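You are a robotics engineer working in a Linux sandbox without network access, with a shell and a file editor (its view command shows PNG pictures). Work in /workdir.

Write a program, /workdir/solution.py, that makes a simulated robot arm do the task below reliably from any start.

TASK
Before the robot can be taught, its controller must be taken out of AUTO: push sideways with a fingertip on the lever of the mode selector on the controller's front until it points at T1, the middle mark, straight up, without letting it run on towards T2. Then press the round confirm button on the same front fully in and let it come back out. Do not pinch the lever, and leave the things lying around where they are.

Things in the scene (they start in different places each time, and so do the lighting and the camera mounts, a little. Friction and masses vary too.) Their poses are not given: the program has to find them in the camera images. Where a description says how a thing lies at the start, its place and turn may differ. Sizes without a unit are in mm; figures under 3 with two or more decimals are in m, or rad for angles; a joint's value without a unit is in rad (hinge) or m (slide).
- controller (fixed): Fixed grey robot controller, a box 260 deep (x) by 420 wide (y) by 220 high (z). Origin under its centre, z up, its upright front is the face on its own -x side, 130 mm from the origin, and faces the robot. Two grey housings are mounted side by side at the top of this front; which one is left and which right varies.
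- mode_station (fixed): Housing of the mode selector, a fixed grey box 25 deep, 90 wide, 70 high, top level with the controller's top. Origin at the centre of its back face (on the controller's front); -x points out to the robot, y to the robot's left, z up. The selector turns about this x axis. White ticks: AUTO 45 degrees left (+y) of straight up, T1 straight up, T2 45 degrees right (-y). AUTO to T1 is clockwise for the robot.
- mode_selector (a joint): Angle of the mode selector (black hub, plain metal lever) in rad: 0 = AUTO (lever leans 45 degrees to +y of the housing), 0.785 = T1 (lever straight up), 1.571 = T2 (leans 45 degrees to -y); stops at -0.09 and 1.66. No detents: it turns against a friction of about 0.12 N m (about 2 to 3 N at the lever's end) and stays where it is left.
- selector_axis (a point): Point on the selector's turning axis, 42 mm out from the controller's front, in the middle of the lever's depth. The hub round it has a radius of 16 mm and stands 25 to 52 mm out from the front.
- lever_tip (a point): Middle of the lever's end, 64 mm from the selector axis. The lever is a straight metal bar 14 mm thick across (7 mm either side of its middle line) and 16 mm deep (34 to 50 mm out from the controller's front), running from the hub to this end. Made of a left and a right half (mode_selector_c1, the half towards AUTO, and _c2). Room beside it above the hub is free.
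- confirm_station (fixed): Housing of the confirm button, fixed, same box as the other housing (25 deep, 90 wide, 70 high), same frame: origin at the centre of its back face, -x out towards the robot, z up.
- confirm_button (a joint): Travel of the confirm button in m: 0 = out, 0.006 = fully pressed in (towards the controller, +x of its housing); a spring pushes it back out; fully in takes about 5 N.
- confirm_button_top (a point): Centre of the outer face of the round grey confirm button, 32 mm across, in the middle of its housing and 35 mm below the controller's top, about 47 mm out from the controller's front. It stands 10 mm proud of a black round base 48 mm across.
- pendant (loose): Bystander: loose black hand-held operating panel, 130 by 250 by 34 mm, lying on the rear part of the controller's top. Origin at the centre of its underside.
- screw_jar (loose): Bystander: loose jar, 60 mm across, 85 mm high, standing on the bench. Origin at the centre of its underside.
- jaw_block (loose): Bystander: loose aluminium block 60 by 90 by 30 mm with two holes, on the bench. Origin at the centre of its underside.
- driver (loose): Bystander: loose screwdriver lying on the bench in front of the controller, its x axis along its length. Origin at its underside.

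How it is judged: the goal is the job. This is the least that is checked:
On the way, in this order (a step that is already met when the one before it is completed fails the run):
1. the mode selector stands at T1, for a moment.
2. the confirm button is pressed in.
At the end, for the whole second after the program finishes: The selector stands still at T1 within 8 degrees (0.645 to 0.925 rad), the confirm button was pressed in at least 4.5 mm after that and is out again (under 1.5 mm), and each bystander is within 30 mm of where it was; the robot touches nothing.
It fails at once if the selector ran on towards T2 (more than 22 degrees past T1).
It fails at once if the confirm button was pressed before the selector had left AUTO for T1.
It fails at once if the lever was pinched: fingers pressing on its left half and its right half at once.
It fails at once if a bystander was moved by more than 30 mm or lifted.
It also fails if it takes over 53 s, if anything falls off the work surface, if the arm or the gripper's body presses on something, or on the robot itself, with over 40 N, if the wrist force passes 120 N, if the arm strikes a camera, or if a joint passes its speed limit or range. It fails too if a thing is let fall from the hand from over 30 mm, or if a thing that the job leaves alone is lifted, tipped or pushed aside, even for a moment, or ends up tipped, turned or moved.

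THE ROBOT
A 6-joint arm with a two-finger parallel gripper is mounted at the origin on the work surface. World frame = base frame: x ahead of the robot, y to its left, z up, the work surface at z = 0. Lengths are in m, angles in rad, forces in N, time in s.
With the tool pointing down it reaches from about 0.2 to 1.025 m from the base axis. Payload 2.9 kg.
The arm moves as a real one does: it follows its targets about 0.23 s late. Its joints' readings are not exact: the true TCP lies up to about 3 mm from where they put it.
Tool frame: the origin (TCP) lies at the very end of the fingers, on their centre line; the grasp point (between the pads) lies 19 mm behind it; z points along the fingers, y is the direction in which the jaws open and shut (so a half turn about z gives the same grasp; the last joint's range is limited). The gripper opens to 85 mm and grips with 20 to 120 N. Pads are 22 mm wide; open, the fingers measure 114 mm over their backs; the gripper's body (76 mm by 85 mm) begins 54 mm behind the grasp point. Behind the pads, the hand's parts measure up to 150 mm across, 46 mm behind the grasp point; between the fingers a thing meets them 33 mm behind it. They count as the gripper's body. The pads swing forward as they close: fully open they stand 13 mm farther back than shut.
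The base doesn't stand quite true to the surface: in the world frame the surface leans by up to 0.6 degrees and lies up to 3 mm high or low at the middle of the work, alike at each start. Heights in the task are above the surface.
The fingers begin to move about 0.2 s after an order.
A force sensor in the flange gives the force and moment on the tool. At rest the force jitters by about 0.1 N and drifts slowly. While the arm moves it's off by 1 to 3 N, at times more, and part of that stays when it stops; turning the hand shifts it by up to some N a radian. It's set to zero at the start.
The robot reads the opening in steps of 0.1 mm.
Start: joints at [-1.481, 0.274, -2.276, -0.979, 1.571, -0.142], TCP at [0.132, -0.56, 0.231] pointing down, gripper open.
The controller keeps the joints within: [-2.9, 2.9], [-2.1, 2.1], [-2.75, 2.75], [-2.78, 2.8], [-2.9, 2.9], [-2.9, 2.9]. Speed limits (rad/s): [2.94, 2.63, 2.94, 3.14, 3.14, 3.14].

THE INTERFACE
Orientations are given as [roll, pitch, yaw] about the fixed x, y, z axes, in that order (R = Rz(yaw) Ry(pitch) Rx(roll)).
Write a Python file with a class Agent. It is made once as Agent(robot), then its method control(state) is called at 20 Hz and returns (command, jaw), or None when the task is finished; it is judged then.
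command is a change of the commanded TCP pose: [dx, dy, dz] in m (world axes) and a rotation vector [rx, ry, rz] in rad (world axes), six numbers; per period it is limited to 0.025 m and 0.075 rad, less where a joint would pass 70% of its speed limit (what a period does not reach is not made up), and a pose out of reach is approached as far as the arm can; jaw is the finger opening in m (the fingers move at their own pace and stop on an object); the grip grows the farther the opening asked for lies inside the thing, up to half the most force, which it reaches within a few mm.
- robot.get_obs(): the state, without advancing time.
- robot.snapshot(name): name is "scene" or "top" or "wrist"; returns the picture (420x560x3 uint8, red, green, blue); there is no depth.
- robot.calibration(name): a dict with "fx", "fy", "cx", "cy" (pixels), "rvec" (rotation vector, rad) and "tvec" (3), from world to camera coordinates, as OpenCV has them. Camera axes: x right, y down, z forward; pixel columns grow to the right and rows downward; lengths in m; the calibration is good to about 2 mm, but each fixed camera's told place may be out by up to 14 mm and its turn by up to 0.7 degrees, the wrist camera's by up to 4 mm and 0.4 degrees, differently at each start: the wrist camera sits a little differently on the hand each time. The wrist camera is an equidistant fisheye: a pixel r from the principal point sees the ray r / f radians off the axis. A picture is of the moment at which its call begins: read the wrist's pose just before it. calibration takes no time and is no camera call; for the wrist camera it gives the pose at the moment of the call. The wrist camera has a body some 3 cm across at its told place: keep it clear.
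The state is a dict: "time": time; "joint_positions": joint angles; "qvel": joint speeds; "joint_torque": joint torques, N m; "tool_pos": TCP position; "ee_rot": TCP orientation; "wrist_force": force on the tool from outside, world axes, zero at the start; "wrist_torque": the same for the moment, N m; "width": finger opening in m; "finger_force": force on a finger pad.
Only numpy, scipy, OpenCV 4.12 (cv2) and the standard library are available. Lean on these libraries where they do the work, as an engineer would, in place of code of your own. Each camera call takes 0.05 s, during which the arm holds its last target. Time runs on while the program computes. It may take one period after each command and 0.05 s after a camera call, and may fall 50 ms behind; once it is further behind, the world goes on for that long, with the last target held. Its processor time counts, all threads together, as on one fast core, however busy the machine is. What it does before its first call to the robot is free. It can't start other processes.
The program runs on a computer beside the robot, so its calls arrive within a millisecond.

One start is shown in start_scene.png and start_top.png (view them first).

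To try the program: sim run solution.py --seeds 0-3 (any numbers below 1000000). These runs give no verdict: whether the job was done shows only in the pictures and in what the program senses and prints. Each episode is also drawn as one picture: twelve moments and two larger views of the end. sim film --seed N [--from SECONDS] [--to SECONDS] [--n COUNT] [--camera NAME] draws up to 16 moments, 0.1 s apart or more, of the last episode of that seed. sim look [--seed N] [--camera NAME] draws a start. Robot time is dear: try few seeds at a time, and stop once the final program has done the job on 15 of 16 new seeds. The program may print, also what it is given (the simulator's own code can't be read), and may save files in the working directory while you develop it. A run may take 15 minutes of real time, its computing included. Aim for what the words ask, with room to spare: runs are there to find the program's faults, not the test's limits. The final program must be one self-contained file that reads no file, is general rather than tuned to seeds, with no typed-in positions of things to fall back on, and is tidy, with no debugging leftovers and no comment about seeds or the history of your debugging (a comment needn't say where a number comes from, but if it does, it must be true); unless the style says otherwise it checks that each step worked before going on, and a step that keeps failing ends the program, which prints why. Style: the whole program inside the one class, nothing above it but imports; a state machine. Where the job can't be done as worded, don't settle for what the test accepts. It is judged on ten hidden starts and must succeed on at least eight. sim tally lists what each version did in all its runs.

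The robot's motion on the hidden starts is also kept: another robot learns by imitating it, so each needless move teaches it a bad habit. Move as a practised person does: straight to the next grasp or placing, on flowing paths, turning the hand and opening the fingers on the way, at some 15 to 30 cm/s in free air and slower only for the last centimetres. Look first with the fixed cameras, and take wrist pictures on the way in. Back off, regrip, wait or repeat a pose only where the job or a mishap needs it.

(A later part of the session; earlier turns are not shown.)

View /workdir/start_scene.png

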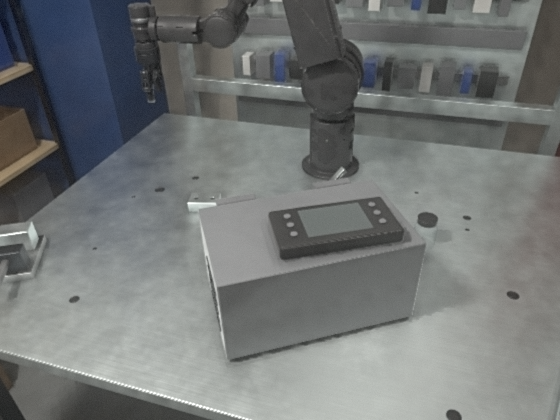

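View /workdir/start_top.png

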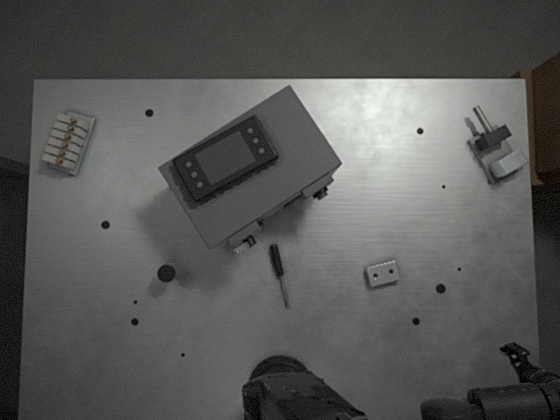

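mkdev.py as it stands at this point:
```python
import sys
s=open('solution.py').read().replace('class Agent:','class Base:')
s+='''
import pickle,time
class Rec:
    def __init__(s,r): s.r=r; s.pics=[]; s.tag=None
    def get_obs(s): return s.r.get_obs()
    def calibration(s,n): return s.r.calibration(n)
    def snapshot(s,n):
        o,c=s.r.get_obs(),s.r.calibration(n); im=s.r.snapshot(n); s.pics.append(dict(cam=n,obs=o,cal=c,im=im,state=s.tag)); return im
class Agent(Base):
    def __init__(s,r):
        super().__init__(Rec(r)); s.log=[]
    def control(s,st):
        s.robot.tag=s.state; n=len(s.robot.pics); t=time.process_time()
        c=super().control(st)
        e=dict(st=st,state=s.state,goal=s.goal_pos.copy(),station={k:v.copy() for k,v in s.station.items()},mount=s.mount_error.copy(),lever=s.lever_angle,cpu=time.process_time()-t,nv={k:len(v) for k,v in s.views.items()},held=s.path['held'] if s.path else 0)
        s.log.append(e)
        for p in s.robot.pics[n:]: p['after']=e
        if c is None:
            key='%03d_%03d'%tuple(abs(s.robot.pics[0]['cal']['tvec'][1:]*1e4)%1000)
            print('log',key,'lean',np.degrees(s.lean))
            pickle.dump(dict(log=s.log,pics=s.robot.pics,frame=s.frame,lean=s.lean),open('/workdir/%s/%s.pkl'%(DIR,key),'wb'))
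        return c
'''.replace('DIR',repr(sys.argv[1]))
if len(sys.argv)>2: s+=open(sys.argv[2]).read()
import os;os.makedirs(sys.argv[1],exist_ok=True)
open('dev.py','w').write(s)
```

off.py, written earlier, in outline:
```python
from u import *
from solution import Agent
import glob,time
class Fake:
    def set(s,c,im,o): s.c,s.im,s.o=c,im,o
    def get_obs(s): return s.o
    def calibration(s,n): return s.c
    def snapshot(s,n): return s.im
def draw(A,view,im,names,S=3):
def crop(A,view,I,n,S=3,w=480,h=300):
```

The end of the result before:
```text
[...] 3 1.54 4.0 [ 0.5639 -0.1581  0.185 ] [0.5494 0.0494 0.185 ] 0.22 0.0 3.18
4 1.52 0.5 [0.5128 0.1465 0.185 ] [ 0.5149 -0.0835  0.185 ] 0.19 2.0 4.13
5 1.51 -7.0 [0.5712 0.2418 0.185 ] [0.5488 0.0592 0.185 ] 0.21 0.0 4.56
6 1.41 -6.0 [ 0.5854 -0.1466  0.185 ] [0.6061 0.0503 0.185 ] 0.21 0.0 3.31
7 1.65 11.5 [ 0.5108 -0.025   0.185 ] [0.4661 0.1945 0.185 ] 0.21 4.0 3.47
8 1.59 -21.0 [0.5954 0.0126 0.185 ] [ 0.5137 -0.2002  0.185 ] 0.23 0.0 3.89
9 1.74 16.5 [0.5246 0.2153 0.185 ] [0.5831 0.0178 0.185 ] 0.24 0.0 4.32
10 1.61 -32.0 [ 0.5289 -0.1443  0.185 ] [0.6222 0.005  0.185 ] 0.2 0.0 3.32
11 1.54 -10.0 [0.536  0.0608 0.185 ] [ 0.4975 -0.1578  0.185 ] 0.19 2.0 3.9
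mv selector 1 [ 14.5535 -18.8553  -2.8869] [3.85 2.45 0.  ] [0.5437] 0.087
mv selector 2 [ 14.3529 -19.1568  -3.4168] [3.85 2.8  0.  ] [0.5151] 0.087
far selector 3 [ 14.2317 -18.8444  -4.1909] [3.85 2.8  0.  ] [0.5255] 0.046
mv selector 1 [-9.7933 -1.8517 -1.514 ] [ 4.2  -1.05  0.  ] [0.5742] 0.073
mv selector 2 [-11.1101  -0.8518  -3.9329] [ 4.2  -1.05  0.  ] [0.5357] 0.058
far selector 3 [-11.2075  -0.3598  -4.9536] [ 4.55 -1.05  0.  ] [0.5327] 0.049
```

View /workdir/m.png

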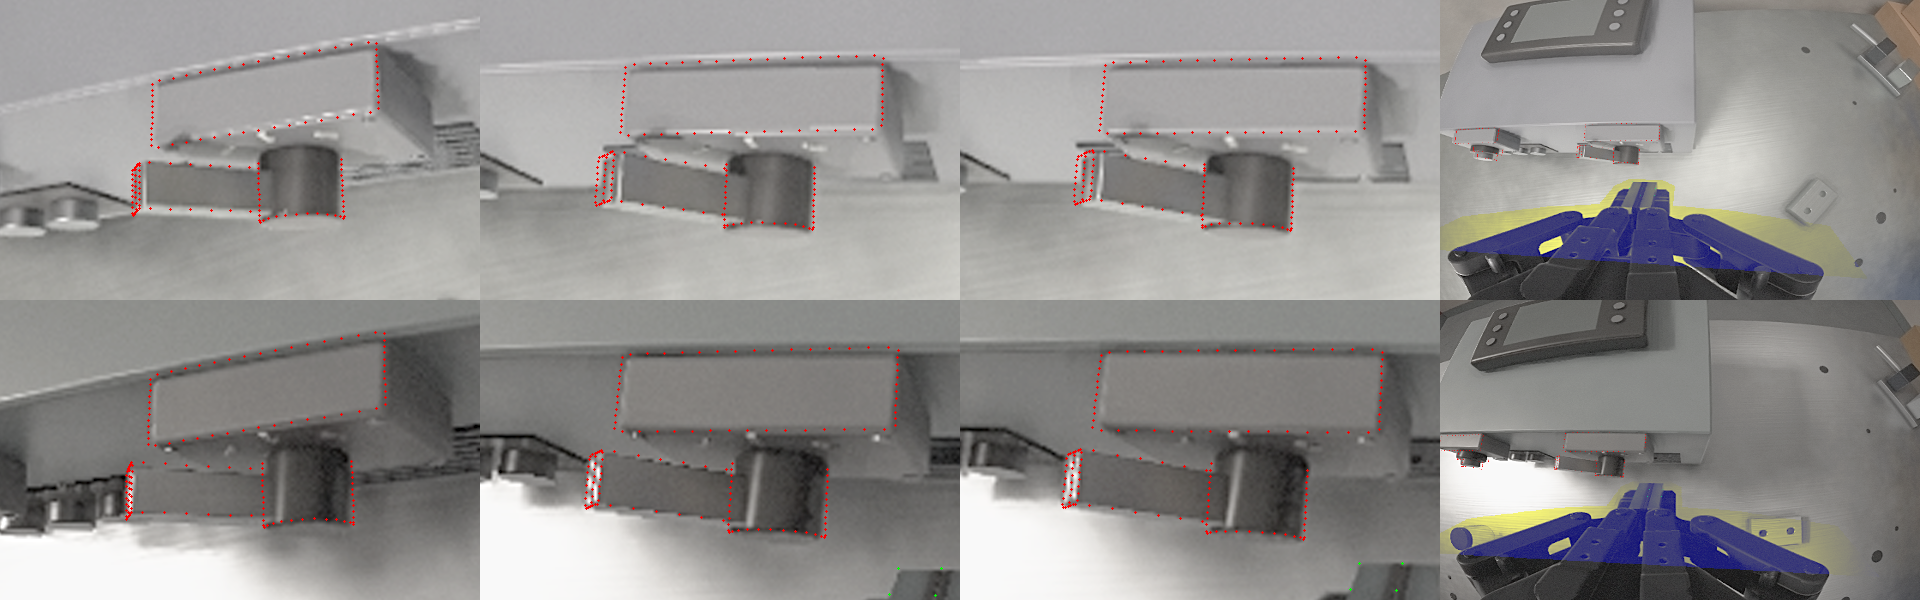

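```bash
cd /workdir; python3 mkdev.py d2; sim run dev.py --seeds 0-2
cat > ana.py <<'E'
from off import *
import sys
import pickle
def setup(d,p):
    F=Fake();A=Agent(F);F.set(p['cal'],p['im'],p['obs']);A.obs=dict(p['obs'],width=1);e=p['after']
    A.frame=d['frame'];A.station=dict(e['station']);A.mount_error=e['mount'];A.lever_angle=e['lever'];A.lean=d['lean'];return A,A.take_view()
if __name__=='__main__':
  T=[]
  for f in sorted(glob.glob(sys.argv[1])):
    d=load(f);print(f);S=d['log'][-1]['station'];Fm=d['frame']
    for p in d['pics'][1:]:
        A,v=setup(d,p);n='selector' if p['state']=='approach' or (p['state']=='cross' and p['after']['nv']['button']==0) else 'button'
        print(' ',p['state'],round(p['obs']['time'],2),n,((A.station[n]-S[n])@Fm*1e3).round(1),(A.mount_error*1e3).round(1),np.degrees(A.lever_angle).round(),A.edge_match(v,A.station_edges(n,v),np.zeros(3)).round(2),round(p['after']['cpu'],3))
        T.append(crop(A,v,draw(A,v,p['im'],['selector','button']),n,w=380,h=260))
    print('  z',S['selector'][2],S['button'][2])
    if len(sys.argv)>2:
      for e in d['log']:
        n='selector' if e['state'] in('approach','push') else 'button';st=e['st']
        if st['time']>2.5: print(round(st['time'],2),e['state'],((e['goal']-S[n])@Fm*1e3).round(1),((st['tool_pos']-S[n])@Fm*1e3).round(1),(st['wrist_force']@Fm).round(1),round(st['joint_positions'][2],2))
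  cv2.imwrite('m.png',tile(T,5))
E
python3 ana.py 'd2/*'
```

View /workdir/m.png

```text
seed 0: ran (5.1 s, 0.05 s of it while the program computed)
  peaks (forces smoothed over 0.04 s; joint_speed as a share of its limit): {'wrist_N': 33.13, 'joint_speed': 0.2}
  printed:
    Stopped in state 'push': the hand ran into something.
    log 659_461 lean 0.0
seed 1: ran (12.91 s, 0.06 s of it while the program computed)
  peaks (forces smoothed over 0.04 s; joint_speed as a share of its limit): {'wrist_N': 33.45, 'joint_speed': 0.21}
  printed:
    Done: lever -1.0 deg from T1, button pressed and out again.
    log 524_574 lean 0.0
seed 2: ran (5.45 s)
  peaks (forces smoothed over 0.04 s; joint_speed as a share of its limit): {'wrist_N': 50.83, 'joint_speed': 0.21}
  printed:
    Stopped in state 'push': the hand ran into something.
    log 712_710 lean 0.0
seed 0 drawn, picture: /workdir/pics/film_17_0.png
seed 1 drawn, picture: /workdir/pics/film_17_1.png
seed 2 drawn, picture: /workdir/pics/film_17_2.png
3 run
d2/524_574.pkl
  approach 2.46 selector [-1.9 -1.   3.2] [3.8 2.8 0. ] 45.0 [0.49] 0.102
  approach 2.66 selector [-2.2  1.3 -3.2] [3.8 2.8 0. ] 45.0 [0.48] 0.148
  approach 2.86 selector [-0.9  1.2 -4.3] [3.8 2.8 0. ] 45.0 [0.58] 0.069
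  approach 3.06 selector [-0.8 -0.3 -0.5] [3.8 2.8 0. ] 45.0 [0.5] 0.062
  approach 3.26 selector [-0.1 -0.1 -1.1] [3.8 2.8 0. ] 45.0 [0.49] 0.115
  approach 3.46 selector [0. 0. 0.] [3.8 2.8 0. ] 45.0 [0.45] 0.058
  cross 5.81 selector [0. 0. 0.] [3.8 2.8 0. ] 45.0 [0.39] 0.024
  cross 5.96 selector [0. 0. 0.] [3.8 2.8 0. ] -1.0 [0.54] 0.072
  cross 6.56 button [-2.   0.3  3.3] [3.8 2.8 0. ] -1.0 [0.61] 0.038
  cross 6.76 button [-1.8  0.8  2.5] [3.8 2.8 0. ] -1.0 [0.54] 0.053
  cross 8.81 button [-0.4 -0.3  1.5] [3.8 2.8 0. ] -1.0 [0.6] 0.051
  cross 9.01 button [-0.1  0.   0.3] [3.8 2.8 0. ] -1.0 [0.62] 0.041
  cross 9.21 button [ 0.  -0.   0.1] [3.8 2.8 0. ] -1.0 [0.62] 0.057
  cross 9.41 button [0. 0. 0.] [3.8 2.8 0. ] -1.0 [0.63] 0.066
  retreat 11.56 button [0. 0. 0.] [3.8 2.8 0. ] -1.0 [0.61] 0.029
  z 0.18001065304667901 0.17786297327611356
d2/659_461.pkl
  approach 2.0 selector [-1.5  0.   3.1] [ 4.5 -1.4  0. ] 45.0 [0.54] 0.132
  approach 2.2 selector [-1.4 -0.6  3. ] [ 4.5 -1.4  0. ] 45.0 [0.49] 0.115
  approach 2.4 selector [-0.3 -0.1  1.8] [ 4.5 -1.4  0. ] 45.0 [0.62] 0.07
  approach 2.6 selector [-0.1  0.2  1.3] [ 4.5 -1.4  0. ] 45.0 [0.61] 0.063
  approach 2.8 selector [0. 0. 0.] [ 4.9 -1.4  0. ] 45.0 [0.56] 0.082
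  z 0.18008397646303873 0.18008397646303873
d2/712_710.pkl
  approach 2.35 selector [-2.3 -4.1  5. ] [ 4.2 -1.1  0. ] 45.0 [0.55] 0.089
  approach 2.55 selector [-1.7 -4.6  6.2] [ 4.2 -1.1  0. ] 45.0 [0.56] 0.11
  approach 2.75 selector [-0.9  1.5 -2.1] [ 4.2 -1.1  0. ] 45.0 [0.54] 0.062
  approach 2.95 selector [-1.   1.6 -1.4] [ 4.2 -1.1  0. ] 45.0 [0.52] 0.076
  approach 3.15 selector [-0.6  1.6 -1.1] [ 4.2 -1.1  0. ] 45.0 [0.46] 0.065
  approach 3.35 selector [0. 0. 0.] [ 4.2 -1.1  0. ] 45.0 [0.45] 0.064
  z 0.1787691388811224 0.1787691388811224
```

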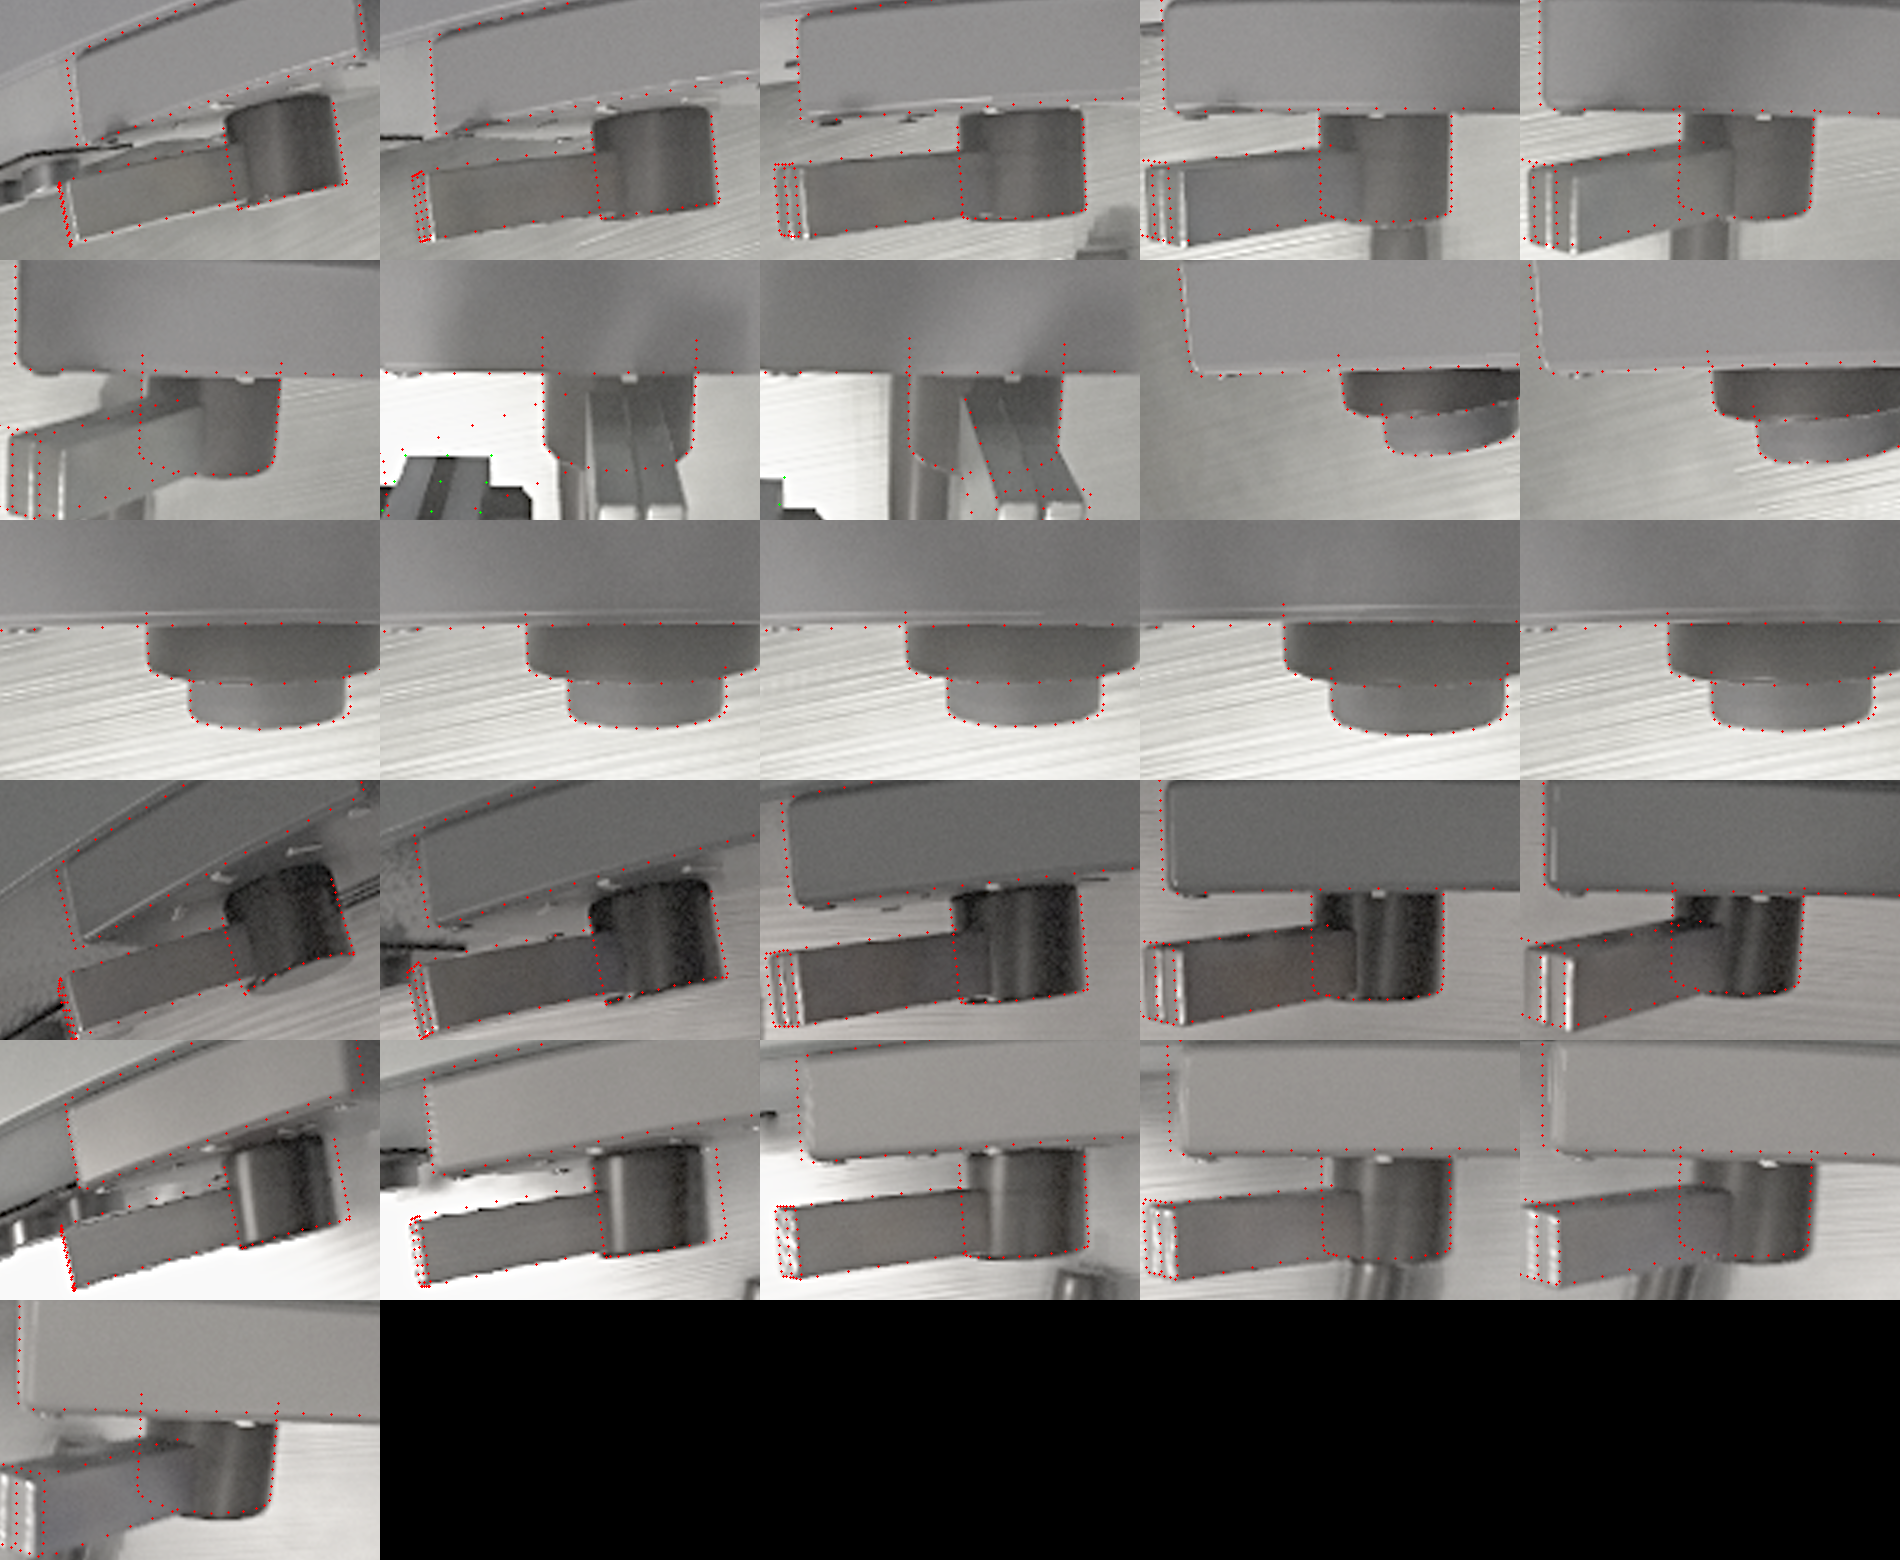

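```bash
cd /workdir; python3 ana.py 'd2/524*' 1 | tail -n +30; python3 ana.py 'd2/659*' 1 | tail -22;python3 ana.py 'd2/712*' 1 | tail -18
```

View /workdir/pics/film_17_2.png

```text
3.36 approach [47.9 74.8 53.5] [66.1 53.8 81.4] [-0.1  5.9  0.2] -2.4
3.41 approach [46.7 75.7 48.4] [63.4 59.  78. ] [-1.5  5.4  0.7] -2.4
3.46 approach [44.9 76.6 39.3] [60.7 63.3 74.3] [-0.9  5.   1.3] -2.4
3.56 approach [44.2 76.6 35. ] [56.5 69.9 64.8] [-0.7  5.5 -0.2] -2.39
3.61 approach [43.6 76.5 31. ] [54.9 72.  59.9] [-0.8  5.7 -0.9] -2.39
3.66 approach [43.2 76.3 28.1] [52.7 73.7 55.8] [-0.3  5.4 -0.6] -2.39
3.71 approach [43.1 76.2 27. ] [50.3 75.  52. ] [-1.   5.9 -0.6] -2.39
3.76 push [43.  76.2 26.3] [48.  76.  48.2] [-0.7  6.1 -1. ] -2.39
3.81 push [43.  73.2 26.4] [46.1 76.5 44.4] [-0.3  5.8 -0.2] -2.39
3.86 push [43.  69.8 26.6] [45.  76.8 40.6] [-0.8  5.4  0.4] -2.4
3.91 push [43.  66.4 27.1] [44.5 76.8 36.8] [-0.5  5.3  0.7] -2.4
3.96 push [43.  63.1 28.2] [44.6 76.8 33.5] [-0.4  5.4 -0.4] -2.4
4.01 push [43.  60.6 30.3] [44.8 76.4 31.1] [-0.1  6.4 -0.7] -2.4
4.06 push [43.  58.3 32.5] [44.7 74.8 29.7] [-1.   6.4 -0.4] -2.4
4.11 push [43.  56.1 34.6] [44.5 72.3 29.1] [-1.7  6.5 -0.3] -2.4
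4.16 push [43.  53.8 36.4] [44.3 69.2 28.7] [-0.9  5.8  0.3] -2.4
4.21 push [43.  51.6 38.1] [43.7 66.  28.5] [-1.2  5.2 -1.2] -2.41
4.26 push [43.  49.4 39.6] [43.1 63.  28.9] [-1.4  5.1  0.2] -2.41
4.31 push [43.  47.2 41. ] [43.2 60.1 29.7] [-1.1 14.3  3.3] -2.41
4.36 push [43.  45.1 42.2] [43.2 57.7 31.6] [ 1.2 20.2 10.2] -2.41
4.41 push [43.  43.1 43.3] [43.2 55.4 34. ] [-0.1 14.4  6.4] -2.41
4.46 push [43.  41.1 44.3] [43.2 53.1 36.1] [-2.9 10.8  3.1] -2.41
4.51 push [43.  39.1 45.1] [43.3 50.7 37.9] [-4.4 10.4  2. ] -2.41
4.56 push [43.  37.2 45.9] [43.3 48.5 39.3] [-4.9 11.4  3.2] -2.41
4.61 push [43.  35.4 46.6] [43.3 46.3 40.6] [-4.9 11.3  4.9] -2.41
4.66 push [43.  33.6 47.2] [43.3 44.2 41.7] [-4.3 10.5  3.9] -2.41
4.71 push [43.  31.9 47.7] [43.4 42.1 42.6] [-4.3 10.1  3.3] -2.41
4.76 push [43.  30.2 48.1] [43.4 40.1 43.5] [-3.9 10.   4. ] -2.41
4.81 push [43.  28.7 48.5] [43.4 38.2 44.3] [-3.5 10.1  3.8] -2.41
4.86 push [43.  27.1 48.8] [43.4 36.3 45.1] [-3.9  9.7  3.9] -2.41
4.91 push [43.  25.7 49.1] [43.4 34.5 45.7] [-3.3  8.6  1.8] -2.41
4.96 push [43.  24.3 49.4] [43.5 32.6 46.3] [-3.3  7.5 -0.3] -2.41
5.01 push [43.  22.9 49.7] [43.5 30.9 46.9] [-2.   7.6 -1.6] -2.41
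5.06 push [43.  21.6 49.9] [43.4 29.2 47.5] [-0.4  7.8 -1.6] -2.41
5.11 push [43. 21. 50.] [43.3 27.6 48.2] [-0.3  7.9 -1.2] -2.41
5.16 push [43. 21. 50.] [43.1 26.1 48.8] [-0.2  7.7 -1.2] -2.41
5.21 push [43. 21. 50.] [42.9 24.7 49.3] [-0.5  8.  -1.3] -2.41
5.26 push [43. 21. 50.] [42.8 23.5 49.8] [ 0.1  8.3 -1.7] -2.41
5.31 push [43. 21. 50.] [42.7 22.5 50.2] [ 0.1  8.  -1.4] -2.41
5.36 push [43. 21. 50.] [42.6 21.8 50.4] [-0.2  7.6 -1.4] -2.41
5.41 cross [  41.4 -203.8   52.1] [  40.9 -203.4   52.7] [-0.2  7.1 -1.2] -2.41
5.46 cross [  42.1 -200.9   52.1] [  40.8 -203.7   52.8] [-0.3  7.3 -1.2] -2.41
5.51 cross [  43.  -197.3   52. ] [  40.8 -203.8   52.8] [-0.3  7.3 -1.1] -2.41
5.56 cross [  44.2 -192.4   51.8] [  40.9 -203.8   52.8] [-0.7  7.3 -1.2] -2.41
5.61 cross [  45.3 -187.3   51.6] [  40.8 -203.8   52.9] [-0.3  7.2 -1. ] -2.41
5.66 cross [  46.5 -181.9   51.3] [  40.9 -203.7   52.9] [-0.5  5.1  0.5] -2.41
5.71 cross [  47.7 -176.4   51. ] [  41.1 -202.2   53. ] [-0.9  4.4 -0.3] -2.41
5.76 cross [  48.9 -170.7   50.7] [  41.9 -199.3   52.8] [-1.1  4.7  0.1] -2.41
5.81 cross [  51.4 -158.6   50. ] [  43.2 -195.1   52.4] [-0.8  4.2 -0.5] -2.41
5.91 cross [  52.7 -152.2   49.6] [  46.2 -184.9   51.8] [-0.4  6.2 -0.4] -2.41
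5.96 cross [  55.4 -138.6   48.8] [  47.5 -179.9   51.7] [-0.3  4.6 -0.5] -2.41
6.06 cross [  56.9 -131.3   48.3] [  49.9 -168.3   52.2] [-1.7  5.2  0.2] -2.41
6.11 cross [  58.4 -123.7   47.8] [  50.9 -162.5   52.7] [-0.5  5.4 -0.4] -2.41
6.16 cross [  59.9 -115.9   47.3] [  52.3 -156.2   52.9] [-1.2  5.  -0.2] -2.41
6.21 cross [  61.5 -107.6   46.5] [  54.1 -149.3   52.4] [-0.7  5.2  1. ] -2.41
6.26 cross [ 63.1 -99.1  45.6] [  56.4 -142.    51. ] [-0.7  5.8  0.5] -2.41
6.31 cross [ 64.7 -90.3  44.5] [  58.8 -134.5   49.1] [-1.1  4.7 -0.3] -2.41
6.36 cross [ 66.2 -81.3  43. ] [  61.  -126.9   47.3] [-0.8  5.4 -0.5] -2.41
6.41 cross [ 67.7 -72.1  41.2] [  62.5 -118.9   46.2] [-1.2  5.5  0.4] -2.4
6.46 cross [ 69.1 -62.9  38.9] [  63.8 -110.8   45.4] [-1.1  4.8 -0.6] -2.4
6.51 cross [ 70.3 -53.8  36.2] [  65.1 -102.3   44.6] [-1.8  4.7  0.2] -2.4
6.56 cross [ 71.9 -35.3  29.1] [ 66.5 -93.7  43.7] [-1.2  5.8  0.1] -2.39
6.66 cross [ 72.2 -27.5  24.3] [ 69.4 -76.3  40.8] [-0.2  5.1  0. ] -2.39
6.71 cross [ 72.1 -20.8  19.2] [ 70.5 -68.4  39. ] [0.2 3.8 1. ] -2.38
6.76 cross [71.5 -9.2  9.5] [ 71.2 -59.9  37. ] [-1.1  4.3  1. ] -2.38
6.86 cross [70.9 -4.7  5.4] [ 72.4 -42.2  30.6] [-1.4  6.6  0.2] -2.37
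6.91 cross [70.1 -1.5  2.1] [ 72.8 -34.7  26.5] [-0.3  4.9 -0.2] -2.36
6.96 cross [69.1  0.3 -0.2] [ 72.8 -27.6  22.3] [-0.3  5.7  0.8] -2.36
7.01 cross [68.3  0.8 -1.3] [ 72.7 -20.9  17.6] [-0.5  4.8  0.2] -2.35
7.06 press [68.2  0.8 -1.5] [ 72.6 -15.   12.7] [-1.1  5.1 -0.2] -2.35
7.11 press [65.6  0.8 -1.5] [ 72.4 -10.2   8. ] [-0.1  6.6  0.3] -2.34
7.16 press [63.6  0.8 -1.5] [71.9 -6.6  4.2] [-0.2  6.3 -1. ] -2.34
7.21 press [61.7  0.8 -1.5] [71.1 -4.2  1.5] [-0.3  4.9 -0.2] -2.34
7.26 press [59.8  0.8 -1.5] [70.  -2.6 -0. ] [-0.4  5.1 -0.4] -2.33
7.31 press [58.1  0.8 -1.5] [68.4 -1.7 -0.6] [-0.1  5.3  0.6] -2.33
7.36 press [56.5  0.8 -1.5] [66.5 -0.9 -0.6] [-0.   4.5  0.5] -2.32
7.41 press [55.2  0.8 -1.5] [64.5  0.  -0.1] [-0.4  4.7  0.4] -2.32
7.46 press [54.   0.8 -1.5] [62.4  0.9  0.6] [-0.4  5.1  0.3] -2.31
7.51 press [53.3  0.8 -1.5] [60.4  1.8  1.1] [-0.3  4.9  0.6] -2.31
7.56 press [53.2  0.8 -1.5] [58.7  2.5  1.4] [ 1.6  2.8 -0.5] -2.31
7.61 press [52.9  0.8 -1.5] [57.4  2.9  1.2] [2.6 3.6 1.7] -2.3
7.66 press [52.6  0.8 -1.5] [56.3  2.9  0.8] [3.2 4.8 3.9] -2.3
7.71 press [52.3  0.8 -1.5] [55.3  2.7  0.4] [3.  7.1 4.3] -2.3
7.76 press [52.   0.8 -1.5] [54.5  2.4  0.2] [3.3 7.7 4.5] -2.3
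7.81 press [51.7  0.8 -1.5] [53.9  2.1 -0.1] [5.6 9.2 4.8] -2.29
7.86 retreat [51.7  0.8 -1.5] [53.8  2.  -0.3] [18.1 10.8 11.7] -2.29
7.91 retreat [54.7  0.8 -1.2] [53.7  2.  -0.5] [21.7 10.4 15.2] -2.29
7.96 retreat [58.2  0.8  0.1] [53.7  2.1 -0.6] [25.4  9.4 17. ] -2.29
8.01 retreat [62.4  0.8  3. ] [53.7  2.1 -0.6] [26.9  9.5 18.5] -2.29
8.06 retreat [66.   0.8  7.1] [53.6  2.1 -0.6] [27.1  9.5 18.8] -2.29
8.11 retreat [69.   0.8 12. ] [53.7  2.1 -0.6] [26.7  9.3 18.3] -2.29
8.16 retreat [71.6  0.8 17.7] [53.8  2.  -0.5] [20.2 11.2 16.2] -2.29
8.21 retreat [73.8  0.8 23.9] [54.9  1.4 -0.2] [ 3.4 10.3 -1.6] -2.29
8.26 retreat [75.8  0.8 30.7] [57.3  0.4  0.8] [ 2.1  6.3 -3. ] -2.3
8.31 retreat [77.5  0.8 37.9] [60.3 -0.5  3.3] [-0.6  5.3 -1.3] -2.3
8.36 retreat [78.7  0.8 43.9] [63.4 -1.1  7.7] [-0.9  4.5 -0.9] -2.31
8.41 retreat [79.4  0.8 48.5] [66.4 -1.3 13.5] [-1.1  5.8 -0.7] -2.31
8.46 retreat [79.9  0.8 51.6] [68.8 -1.1 20.2] [-0.5  5.3 -0.3] -2.31
8.51 retreat [80.2  0.8 53.2] [70.9 -1.1 27. ] [-1.1  5.3 -0.1] -2.31
8.56 retreat [80.2  0.8 53.5] [73.1 -1.2 32.9] [-0.7  5.4  0. ] -2.31
8.61 retreat [80.2  0.8 53.5] [75.2 -1.5 38. ] [-0.5  6.3 -0.1] -2.31
8.66 retreat [80.2  0.8 53.5] [77.1 -1.7 42.1] [-0.6  5.2 -0.4] -2.31
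8.71 retreat [80.2  0.8 53.5] [78.6 -1.8 45.2] [-0.9  4.9 -0.2] -2.31
8.76 cross [80.2  0.8 53.5] [79.3 -1.6 47.8] [-1.   5.6 -0.1] -2.31
8.81 cross [80.3  0.3 50.2] [79.6 -1.2 49.7] [-1.   5.7  0.3] -2.31
8.91 cross [79.9  0.2 46.4] [79.7 -0.4 51.6] [-0.5  5.  -0.1] -2.31
8.96 cross [79.4  0.1 42.4] [79.8 -0.2 51.9] [-0.3  5.4 -0.2] -2.31
9.01 cross [78.4  0.1 33.9] [79.9 -0.1 51.9] [-0.6  5.3 -0.2] -2.31
9.11 cross [77.8  0.1 29.8] [78.4  0.6 53.3] [-0.4  4.2  0.2] -2.31
9.16 cross [77.2  0.1 25.8] [76.6  1.3 53.7] [-1.1  4.9  1.7] -2.31
9.21 cross [75.9  0.  17.9] [75.4  1.9 52. ] [-0.8  5.4  2.1] -2.31
9.31 cross [75.2  0.  14. ] [76.   1.6 41.3] [-1.1  5.9  0.2] -2.32
9.36 cross [74.4  0.  10.3] [77.1  1.1 34.9] [-0.7  4.3 -0.1] -2.32
9.41 cross [72.8  0.   3. ] [77.5  0.9 29.4] [-0.6  5.8 -0.4] -2.32
9.51 cross [71.8  0.  -0.4] [76.9  1.2 20.2] [-0.7  5.5  0.4] -2.33
9.56 cross [70.7  0.  -2.9] [76.5  1.4 16.3] [-1.1  5.8  0.5] -2.33
9.61 cross [70.1  0.  -3.9] [75.6  1.5 12.9] [-0.4  5.7  0.9] -2.33
9.66 press [70.  0. -4.] [74.5  1.3  9.5] [-1.   5.   0.9] -2.33
9.71 press [67.3  0.  -4. ] [73.5  1.   6. ] [-0.9  6.1  0.6] -2.33
9.76 press [65.4 -0.  -4. ] [72.6  0.6  2.5] [-0.6  5.2  0.4] -2.33
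9.81 press [63.5  0.  -4. ] [72.   0.1 -0.4] [-0.8  5.   0.6] -2.33
9.86 press [61.6  0.  -4. ] [71.5 -0.4 -2.6] [-0.9  5.2 -0.3] -2.33
9.91 press [59.9  0.  -4. ] [71.3 -1.1 -4.2] [-0.3  5.3 -0.1] -2.33
9.96 press [58.3 -0.  -4. ] [71.  -1.8 -5.5] [-0.4  4.8 -0.6] -2.33
10.01 press [56.9 -0.  -4. ] [69.8 -2.1 -5.8] [-0.6  5.2 -0.5] -2.33
10.06 press [55.8 -0.  -4. ] [67.3 -1.8 -5.1] [-0.9  5.7  0. ] -2.33
10.11 press [55.  0. -4.] [64.1 -1.2 -3.9] [-0.3  5.2  0.8] -2.32
10.16 press [55.  0. -4.] [60.9 -0.6 -2.7] [-1.1  4.7  0.5] -2.32
10.21 press [54.7  0.  -4. ] [58.5 -0.2 -2. ] [ 0.9  4.1 -1.6] -2.31
10.26 press [54.4  0.  -4. ] [57.2 -0.3 -2.3] [2.2 4.2 1.5] -2.31
10.31 press [54.1  0.  -4. ] [56.3 -0.3 -2.6] [2.7 4.8 3.3] -2.3
10.36 press [53.8  0.  -4. ] [55.7 -0.3 -2.8] [3.2 5.1 4. ] -2.3
10.41 press [53.5  0.  -4. ] [55.3 -0.3 -3. ] [3.4 5.2 4.6] -2.3
10.46 press [53.2  0.  -4. ] [54.9 -0.3 -3.1] [3.7 5.5 4.7] -2.3
10.51 press [52.9  0.  -4. ] [54.6 -0.3 -3.2] [3.4 5.6 5.1] -2.3
10.56 press [52.6  0.  -4. ] [54.3 -0.3 -3.2] [4.  5.4 4.8] -2.3
10.61 press [52.3  0.  -4. ] [53.9 -0.3 -3.3] [7.1 5.3 5.8] -2.3
10.66 retreat [52.3  0.  -4. ] [53.8 -0.3 -3.4] [14.4  4.8 10.8] -2.3
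10.71 retreat [55.3  0.  -3.7] [53.8 -0.3 -3.6] [18.   3.9 13.6] -2.3
10.76 retreat [58.9  0.  -2.6] [53.7 -0.3 -3.7] [21.7  2.9 15.8] -2.3
10.81 retreat [63.1 -0.   0.1] [53.7 -0.3 -3.7] [22.9  2.5 17. ] -2.3
10.86 retreat [66.9  0.   4. ] [53.7 -0.3 -3.7] [22.5  2.9 17.1] -2.3
10.91 retreat [70.   0.   8.8] [53.7 -0.3 -3.7] [22.5  2.8 17. ] -2.3
10.96 retreat [72.8  0.  14.3] [53.9 -0.4 -3.7] [15.2  5.  15.5] -2.3
11.01 retreat [75.1  0.  20.4] [55.  -0.8 -3.3] [ 2.8  9.7 -0. ] -2.3
11.06 retreat [77.2  0.  27.1] [57.7 -1.8 -2.5] [ 1.7  7.  -2.7] -2.3
11.11 retreat [79.  -0.  34.3] [61.  -2.5 -0.1] [-1.4  5.3 -1.2] -2.31
11.16 retreat [80.3 -0.  40.5] [64.6 -2.8  4.2] [-1.5  5.2 -1. ] -2.31
11.21 retreat [81.1  0.  45.4] [67.9 -2.7 10. ] [-0.7  4.7 -0.4] -2.32
11.26 retreat [81.7 -0.  48.7] [70.5 -2.5 16.6] [-1.3  5.7 -0.2] -2.32
11.31 retreat [81.9 -0.  50.5] [72.6 -2.3 23.5] [-0.7  6.1  0.1] -2.32
11.36 retreat [82.  0. 51.] [74.8 -2.4 29.6] [-1.7  5.8 -0.1] -2.32
11.41 retreat [82.  0. 51.] [76.9 -2.6 34.8] [-1.2  5.4 -0.5] -2.32
11.46 retreat [82.  0. 51.] [78.7 -2.9 39.1] [-1.1  5.3  0.5] -2.32
11.51 retreat [82.  0. 51.] [80.3 -2.9 42.3] [-1.6  5.  -0.4] -2.32
11.56 done [82.  0. 51.] [81.3 -2.7 44.9] [-0.7  5.4 -0.1] -2.32
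2.7 approach [53.  67.9 72.5] [75.5 35.  92.8] [ 8.2 -3.1 -1.1] -2.41
2.75 approach [51.  70.9 67.1] [71.7 42.1 91.1] [ 8.7 -3.5 -0.7] -2.41
2.8 approach [48.  74.6 55.8] [67.4 48.3 89.8] [ 8.1 -4.3 -0.7] -2.41
2.9 approach [46.8 75.6 50.5] [58.2 58.8 85.3] [ 7.4 -4.   0.6] -2.41
2.95 approach [45.8 76.2 45.5] [54.9 62.9 81.3] [ 8.  -3.5  0.8] -2.41
3.0 approach [45.  76.5 40.6] [52.3 66.4 76.6] [ 8.4 -4.9  0.1] -2.42
3.05 approach [44.2 76.6 36. ] [50.4 69.4 71. ] [ 7.4 -4.3  0.2] -2.42
3.1 approach [43.6 76.5 31.6] [49.  71.9 64.9] [ 7.8 -3.1  0.2] -2.43
3.15 approach [43.2 76.3 28.4] [47.9 73.7 58.9] [ 8.2 -3.9 -1. ] -2.43
3.2 approach [43.1 76.3 27. ] [46.9 75.  53.2] [ 8.9 -4.  -0.2] -2.44
3.25 push [43.  76.2 26.3] [45.9 75.8 48. ] [ 8.1 -4.   0.4] -2.44
3.3 push [43.  73.2 26.4] [45.2 76.3 43.3] [ 8.5 -3.8 -0.8] -2.44
3.35 push [43.  69.8 26.6] [44.7 76.6 39.1] [ 8.7 -4.4  0.1] -2.45
3.4 push [43.  66.4 27.1] [44.3 76.6 35.7] [ 9.1 -3.9  0.1] -2.45
3.45 push [43.  63.1 28.2] [43.8 76.4 33. ] [ 9.  -3.6  0.1] -2.45
3.5 push [43.  60.6 30.3] [43.4 76.1 31. ] [ 8.3 -2.6  0. ] -2.45
3.55 push [43.  58.3 32.5] [43.5 75.  29.5] [ 8.4 -3.1 -0.4] -2.45
3.6 push [43.  56.1 34.6] [44.2 73.  28.4] [ 8.8 -3.3 -1.4] -2.45
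3.65 push [43.  53.8 36.4] [44.9 70.3 28.1] [ 8.7 -3.3 -0.8] -2.45
3.7 push [43.  51.6 38.1] [45.2 67.3 28.4] [ 8.4 -3.4  0.1] -2.45
3.75 push [43.  49.4 39.6] [45.4 64.3 28.4] [ 8.6 -3.1 -1.3] -2.45
3.8 failed [  43.  -158.6   39.6] [  45.4 -146.5   28.4] [18.1 16.6 14.7] -2.44
3.25 approach [47.5 75.6 54.8] [65.2 52.2 84.5] [0.2 1.4 0.4] -2.4
3.3 approach [46.3 76.8 49.6] [62.7 58.1 80.5] [0.3 1.1 0.6] -2.4
3.35 approach [44.7 77.2 40.3] [60.1 63.  76.4] [-0.6  1.1  0.9] -2.4
3.45 approach [44.1 77.1 35.9] [55.5 70.5 66.7] [0.9 2.3 0.1] -2.4
3.5 approach [43.5 76.9 31.7] [53.5 73.  62. ] [0.5 1.1 0.2] -2.4
3.55 approach [43.2 76.5 28.6] [51.  74.8 58. ] [0.3 1.9 0.4] -2.4
3.6 approach [43.1 76.3 27.1] [48.3 76.  54.3] [0.1 1.5 1.2] -2.4
3.65 push [43.  76.2 26.3] [46.3 76.7 50.3] [0.4 1.3 0.2] -2.4
3.7 push [43.  73.2 26.4] [45.2 77.1 45.7] [0.4 1.4 0.6] -2.4
3.75 push [43.  69.8 26.6] [44.9 77.2 41.3] [1.3 1.8 1. ] -2.4
3.8 push [43.  66.4 27.1] [44.7 77.2 37.4] [0.4 2.  1.2] -2.4
3.85 push [43.  63.1 28.2] [44.7 77.2 34.1] [0.5 2.  1. ] -2.41
3.9 push [43.  60.6 30.3] [44.6 76.7 31.6] [0.4 2.1 0.3] -2.41
3.95 push [43.  58.3 32.5] [44.4 75.1 30.2] [0.3 2.4 0.3] -2.41
4.0 push [43.  56.1 34.6] [44.1 72.5 29.6] [-0.2  2.5 -0. ] -2.41
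4.05 push [43.  53.8 36.4] [43.8 69.3 29.5] [-0.6  1.2 -0.3] -2.41
4.1 push [43.  51.6 38.1] [43.2 66.1 29.5] [-0.1  1.4 -0.1] -2.41
4.15 failed [  43.  -160.4   38.1] [  43.  -148.3   29.5] [15.2 32.6 21.4] -2.41
```

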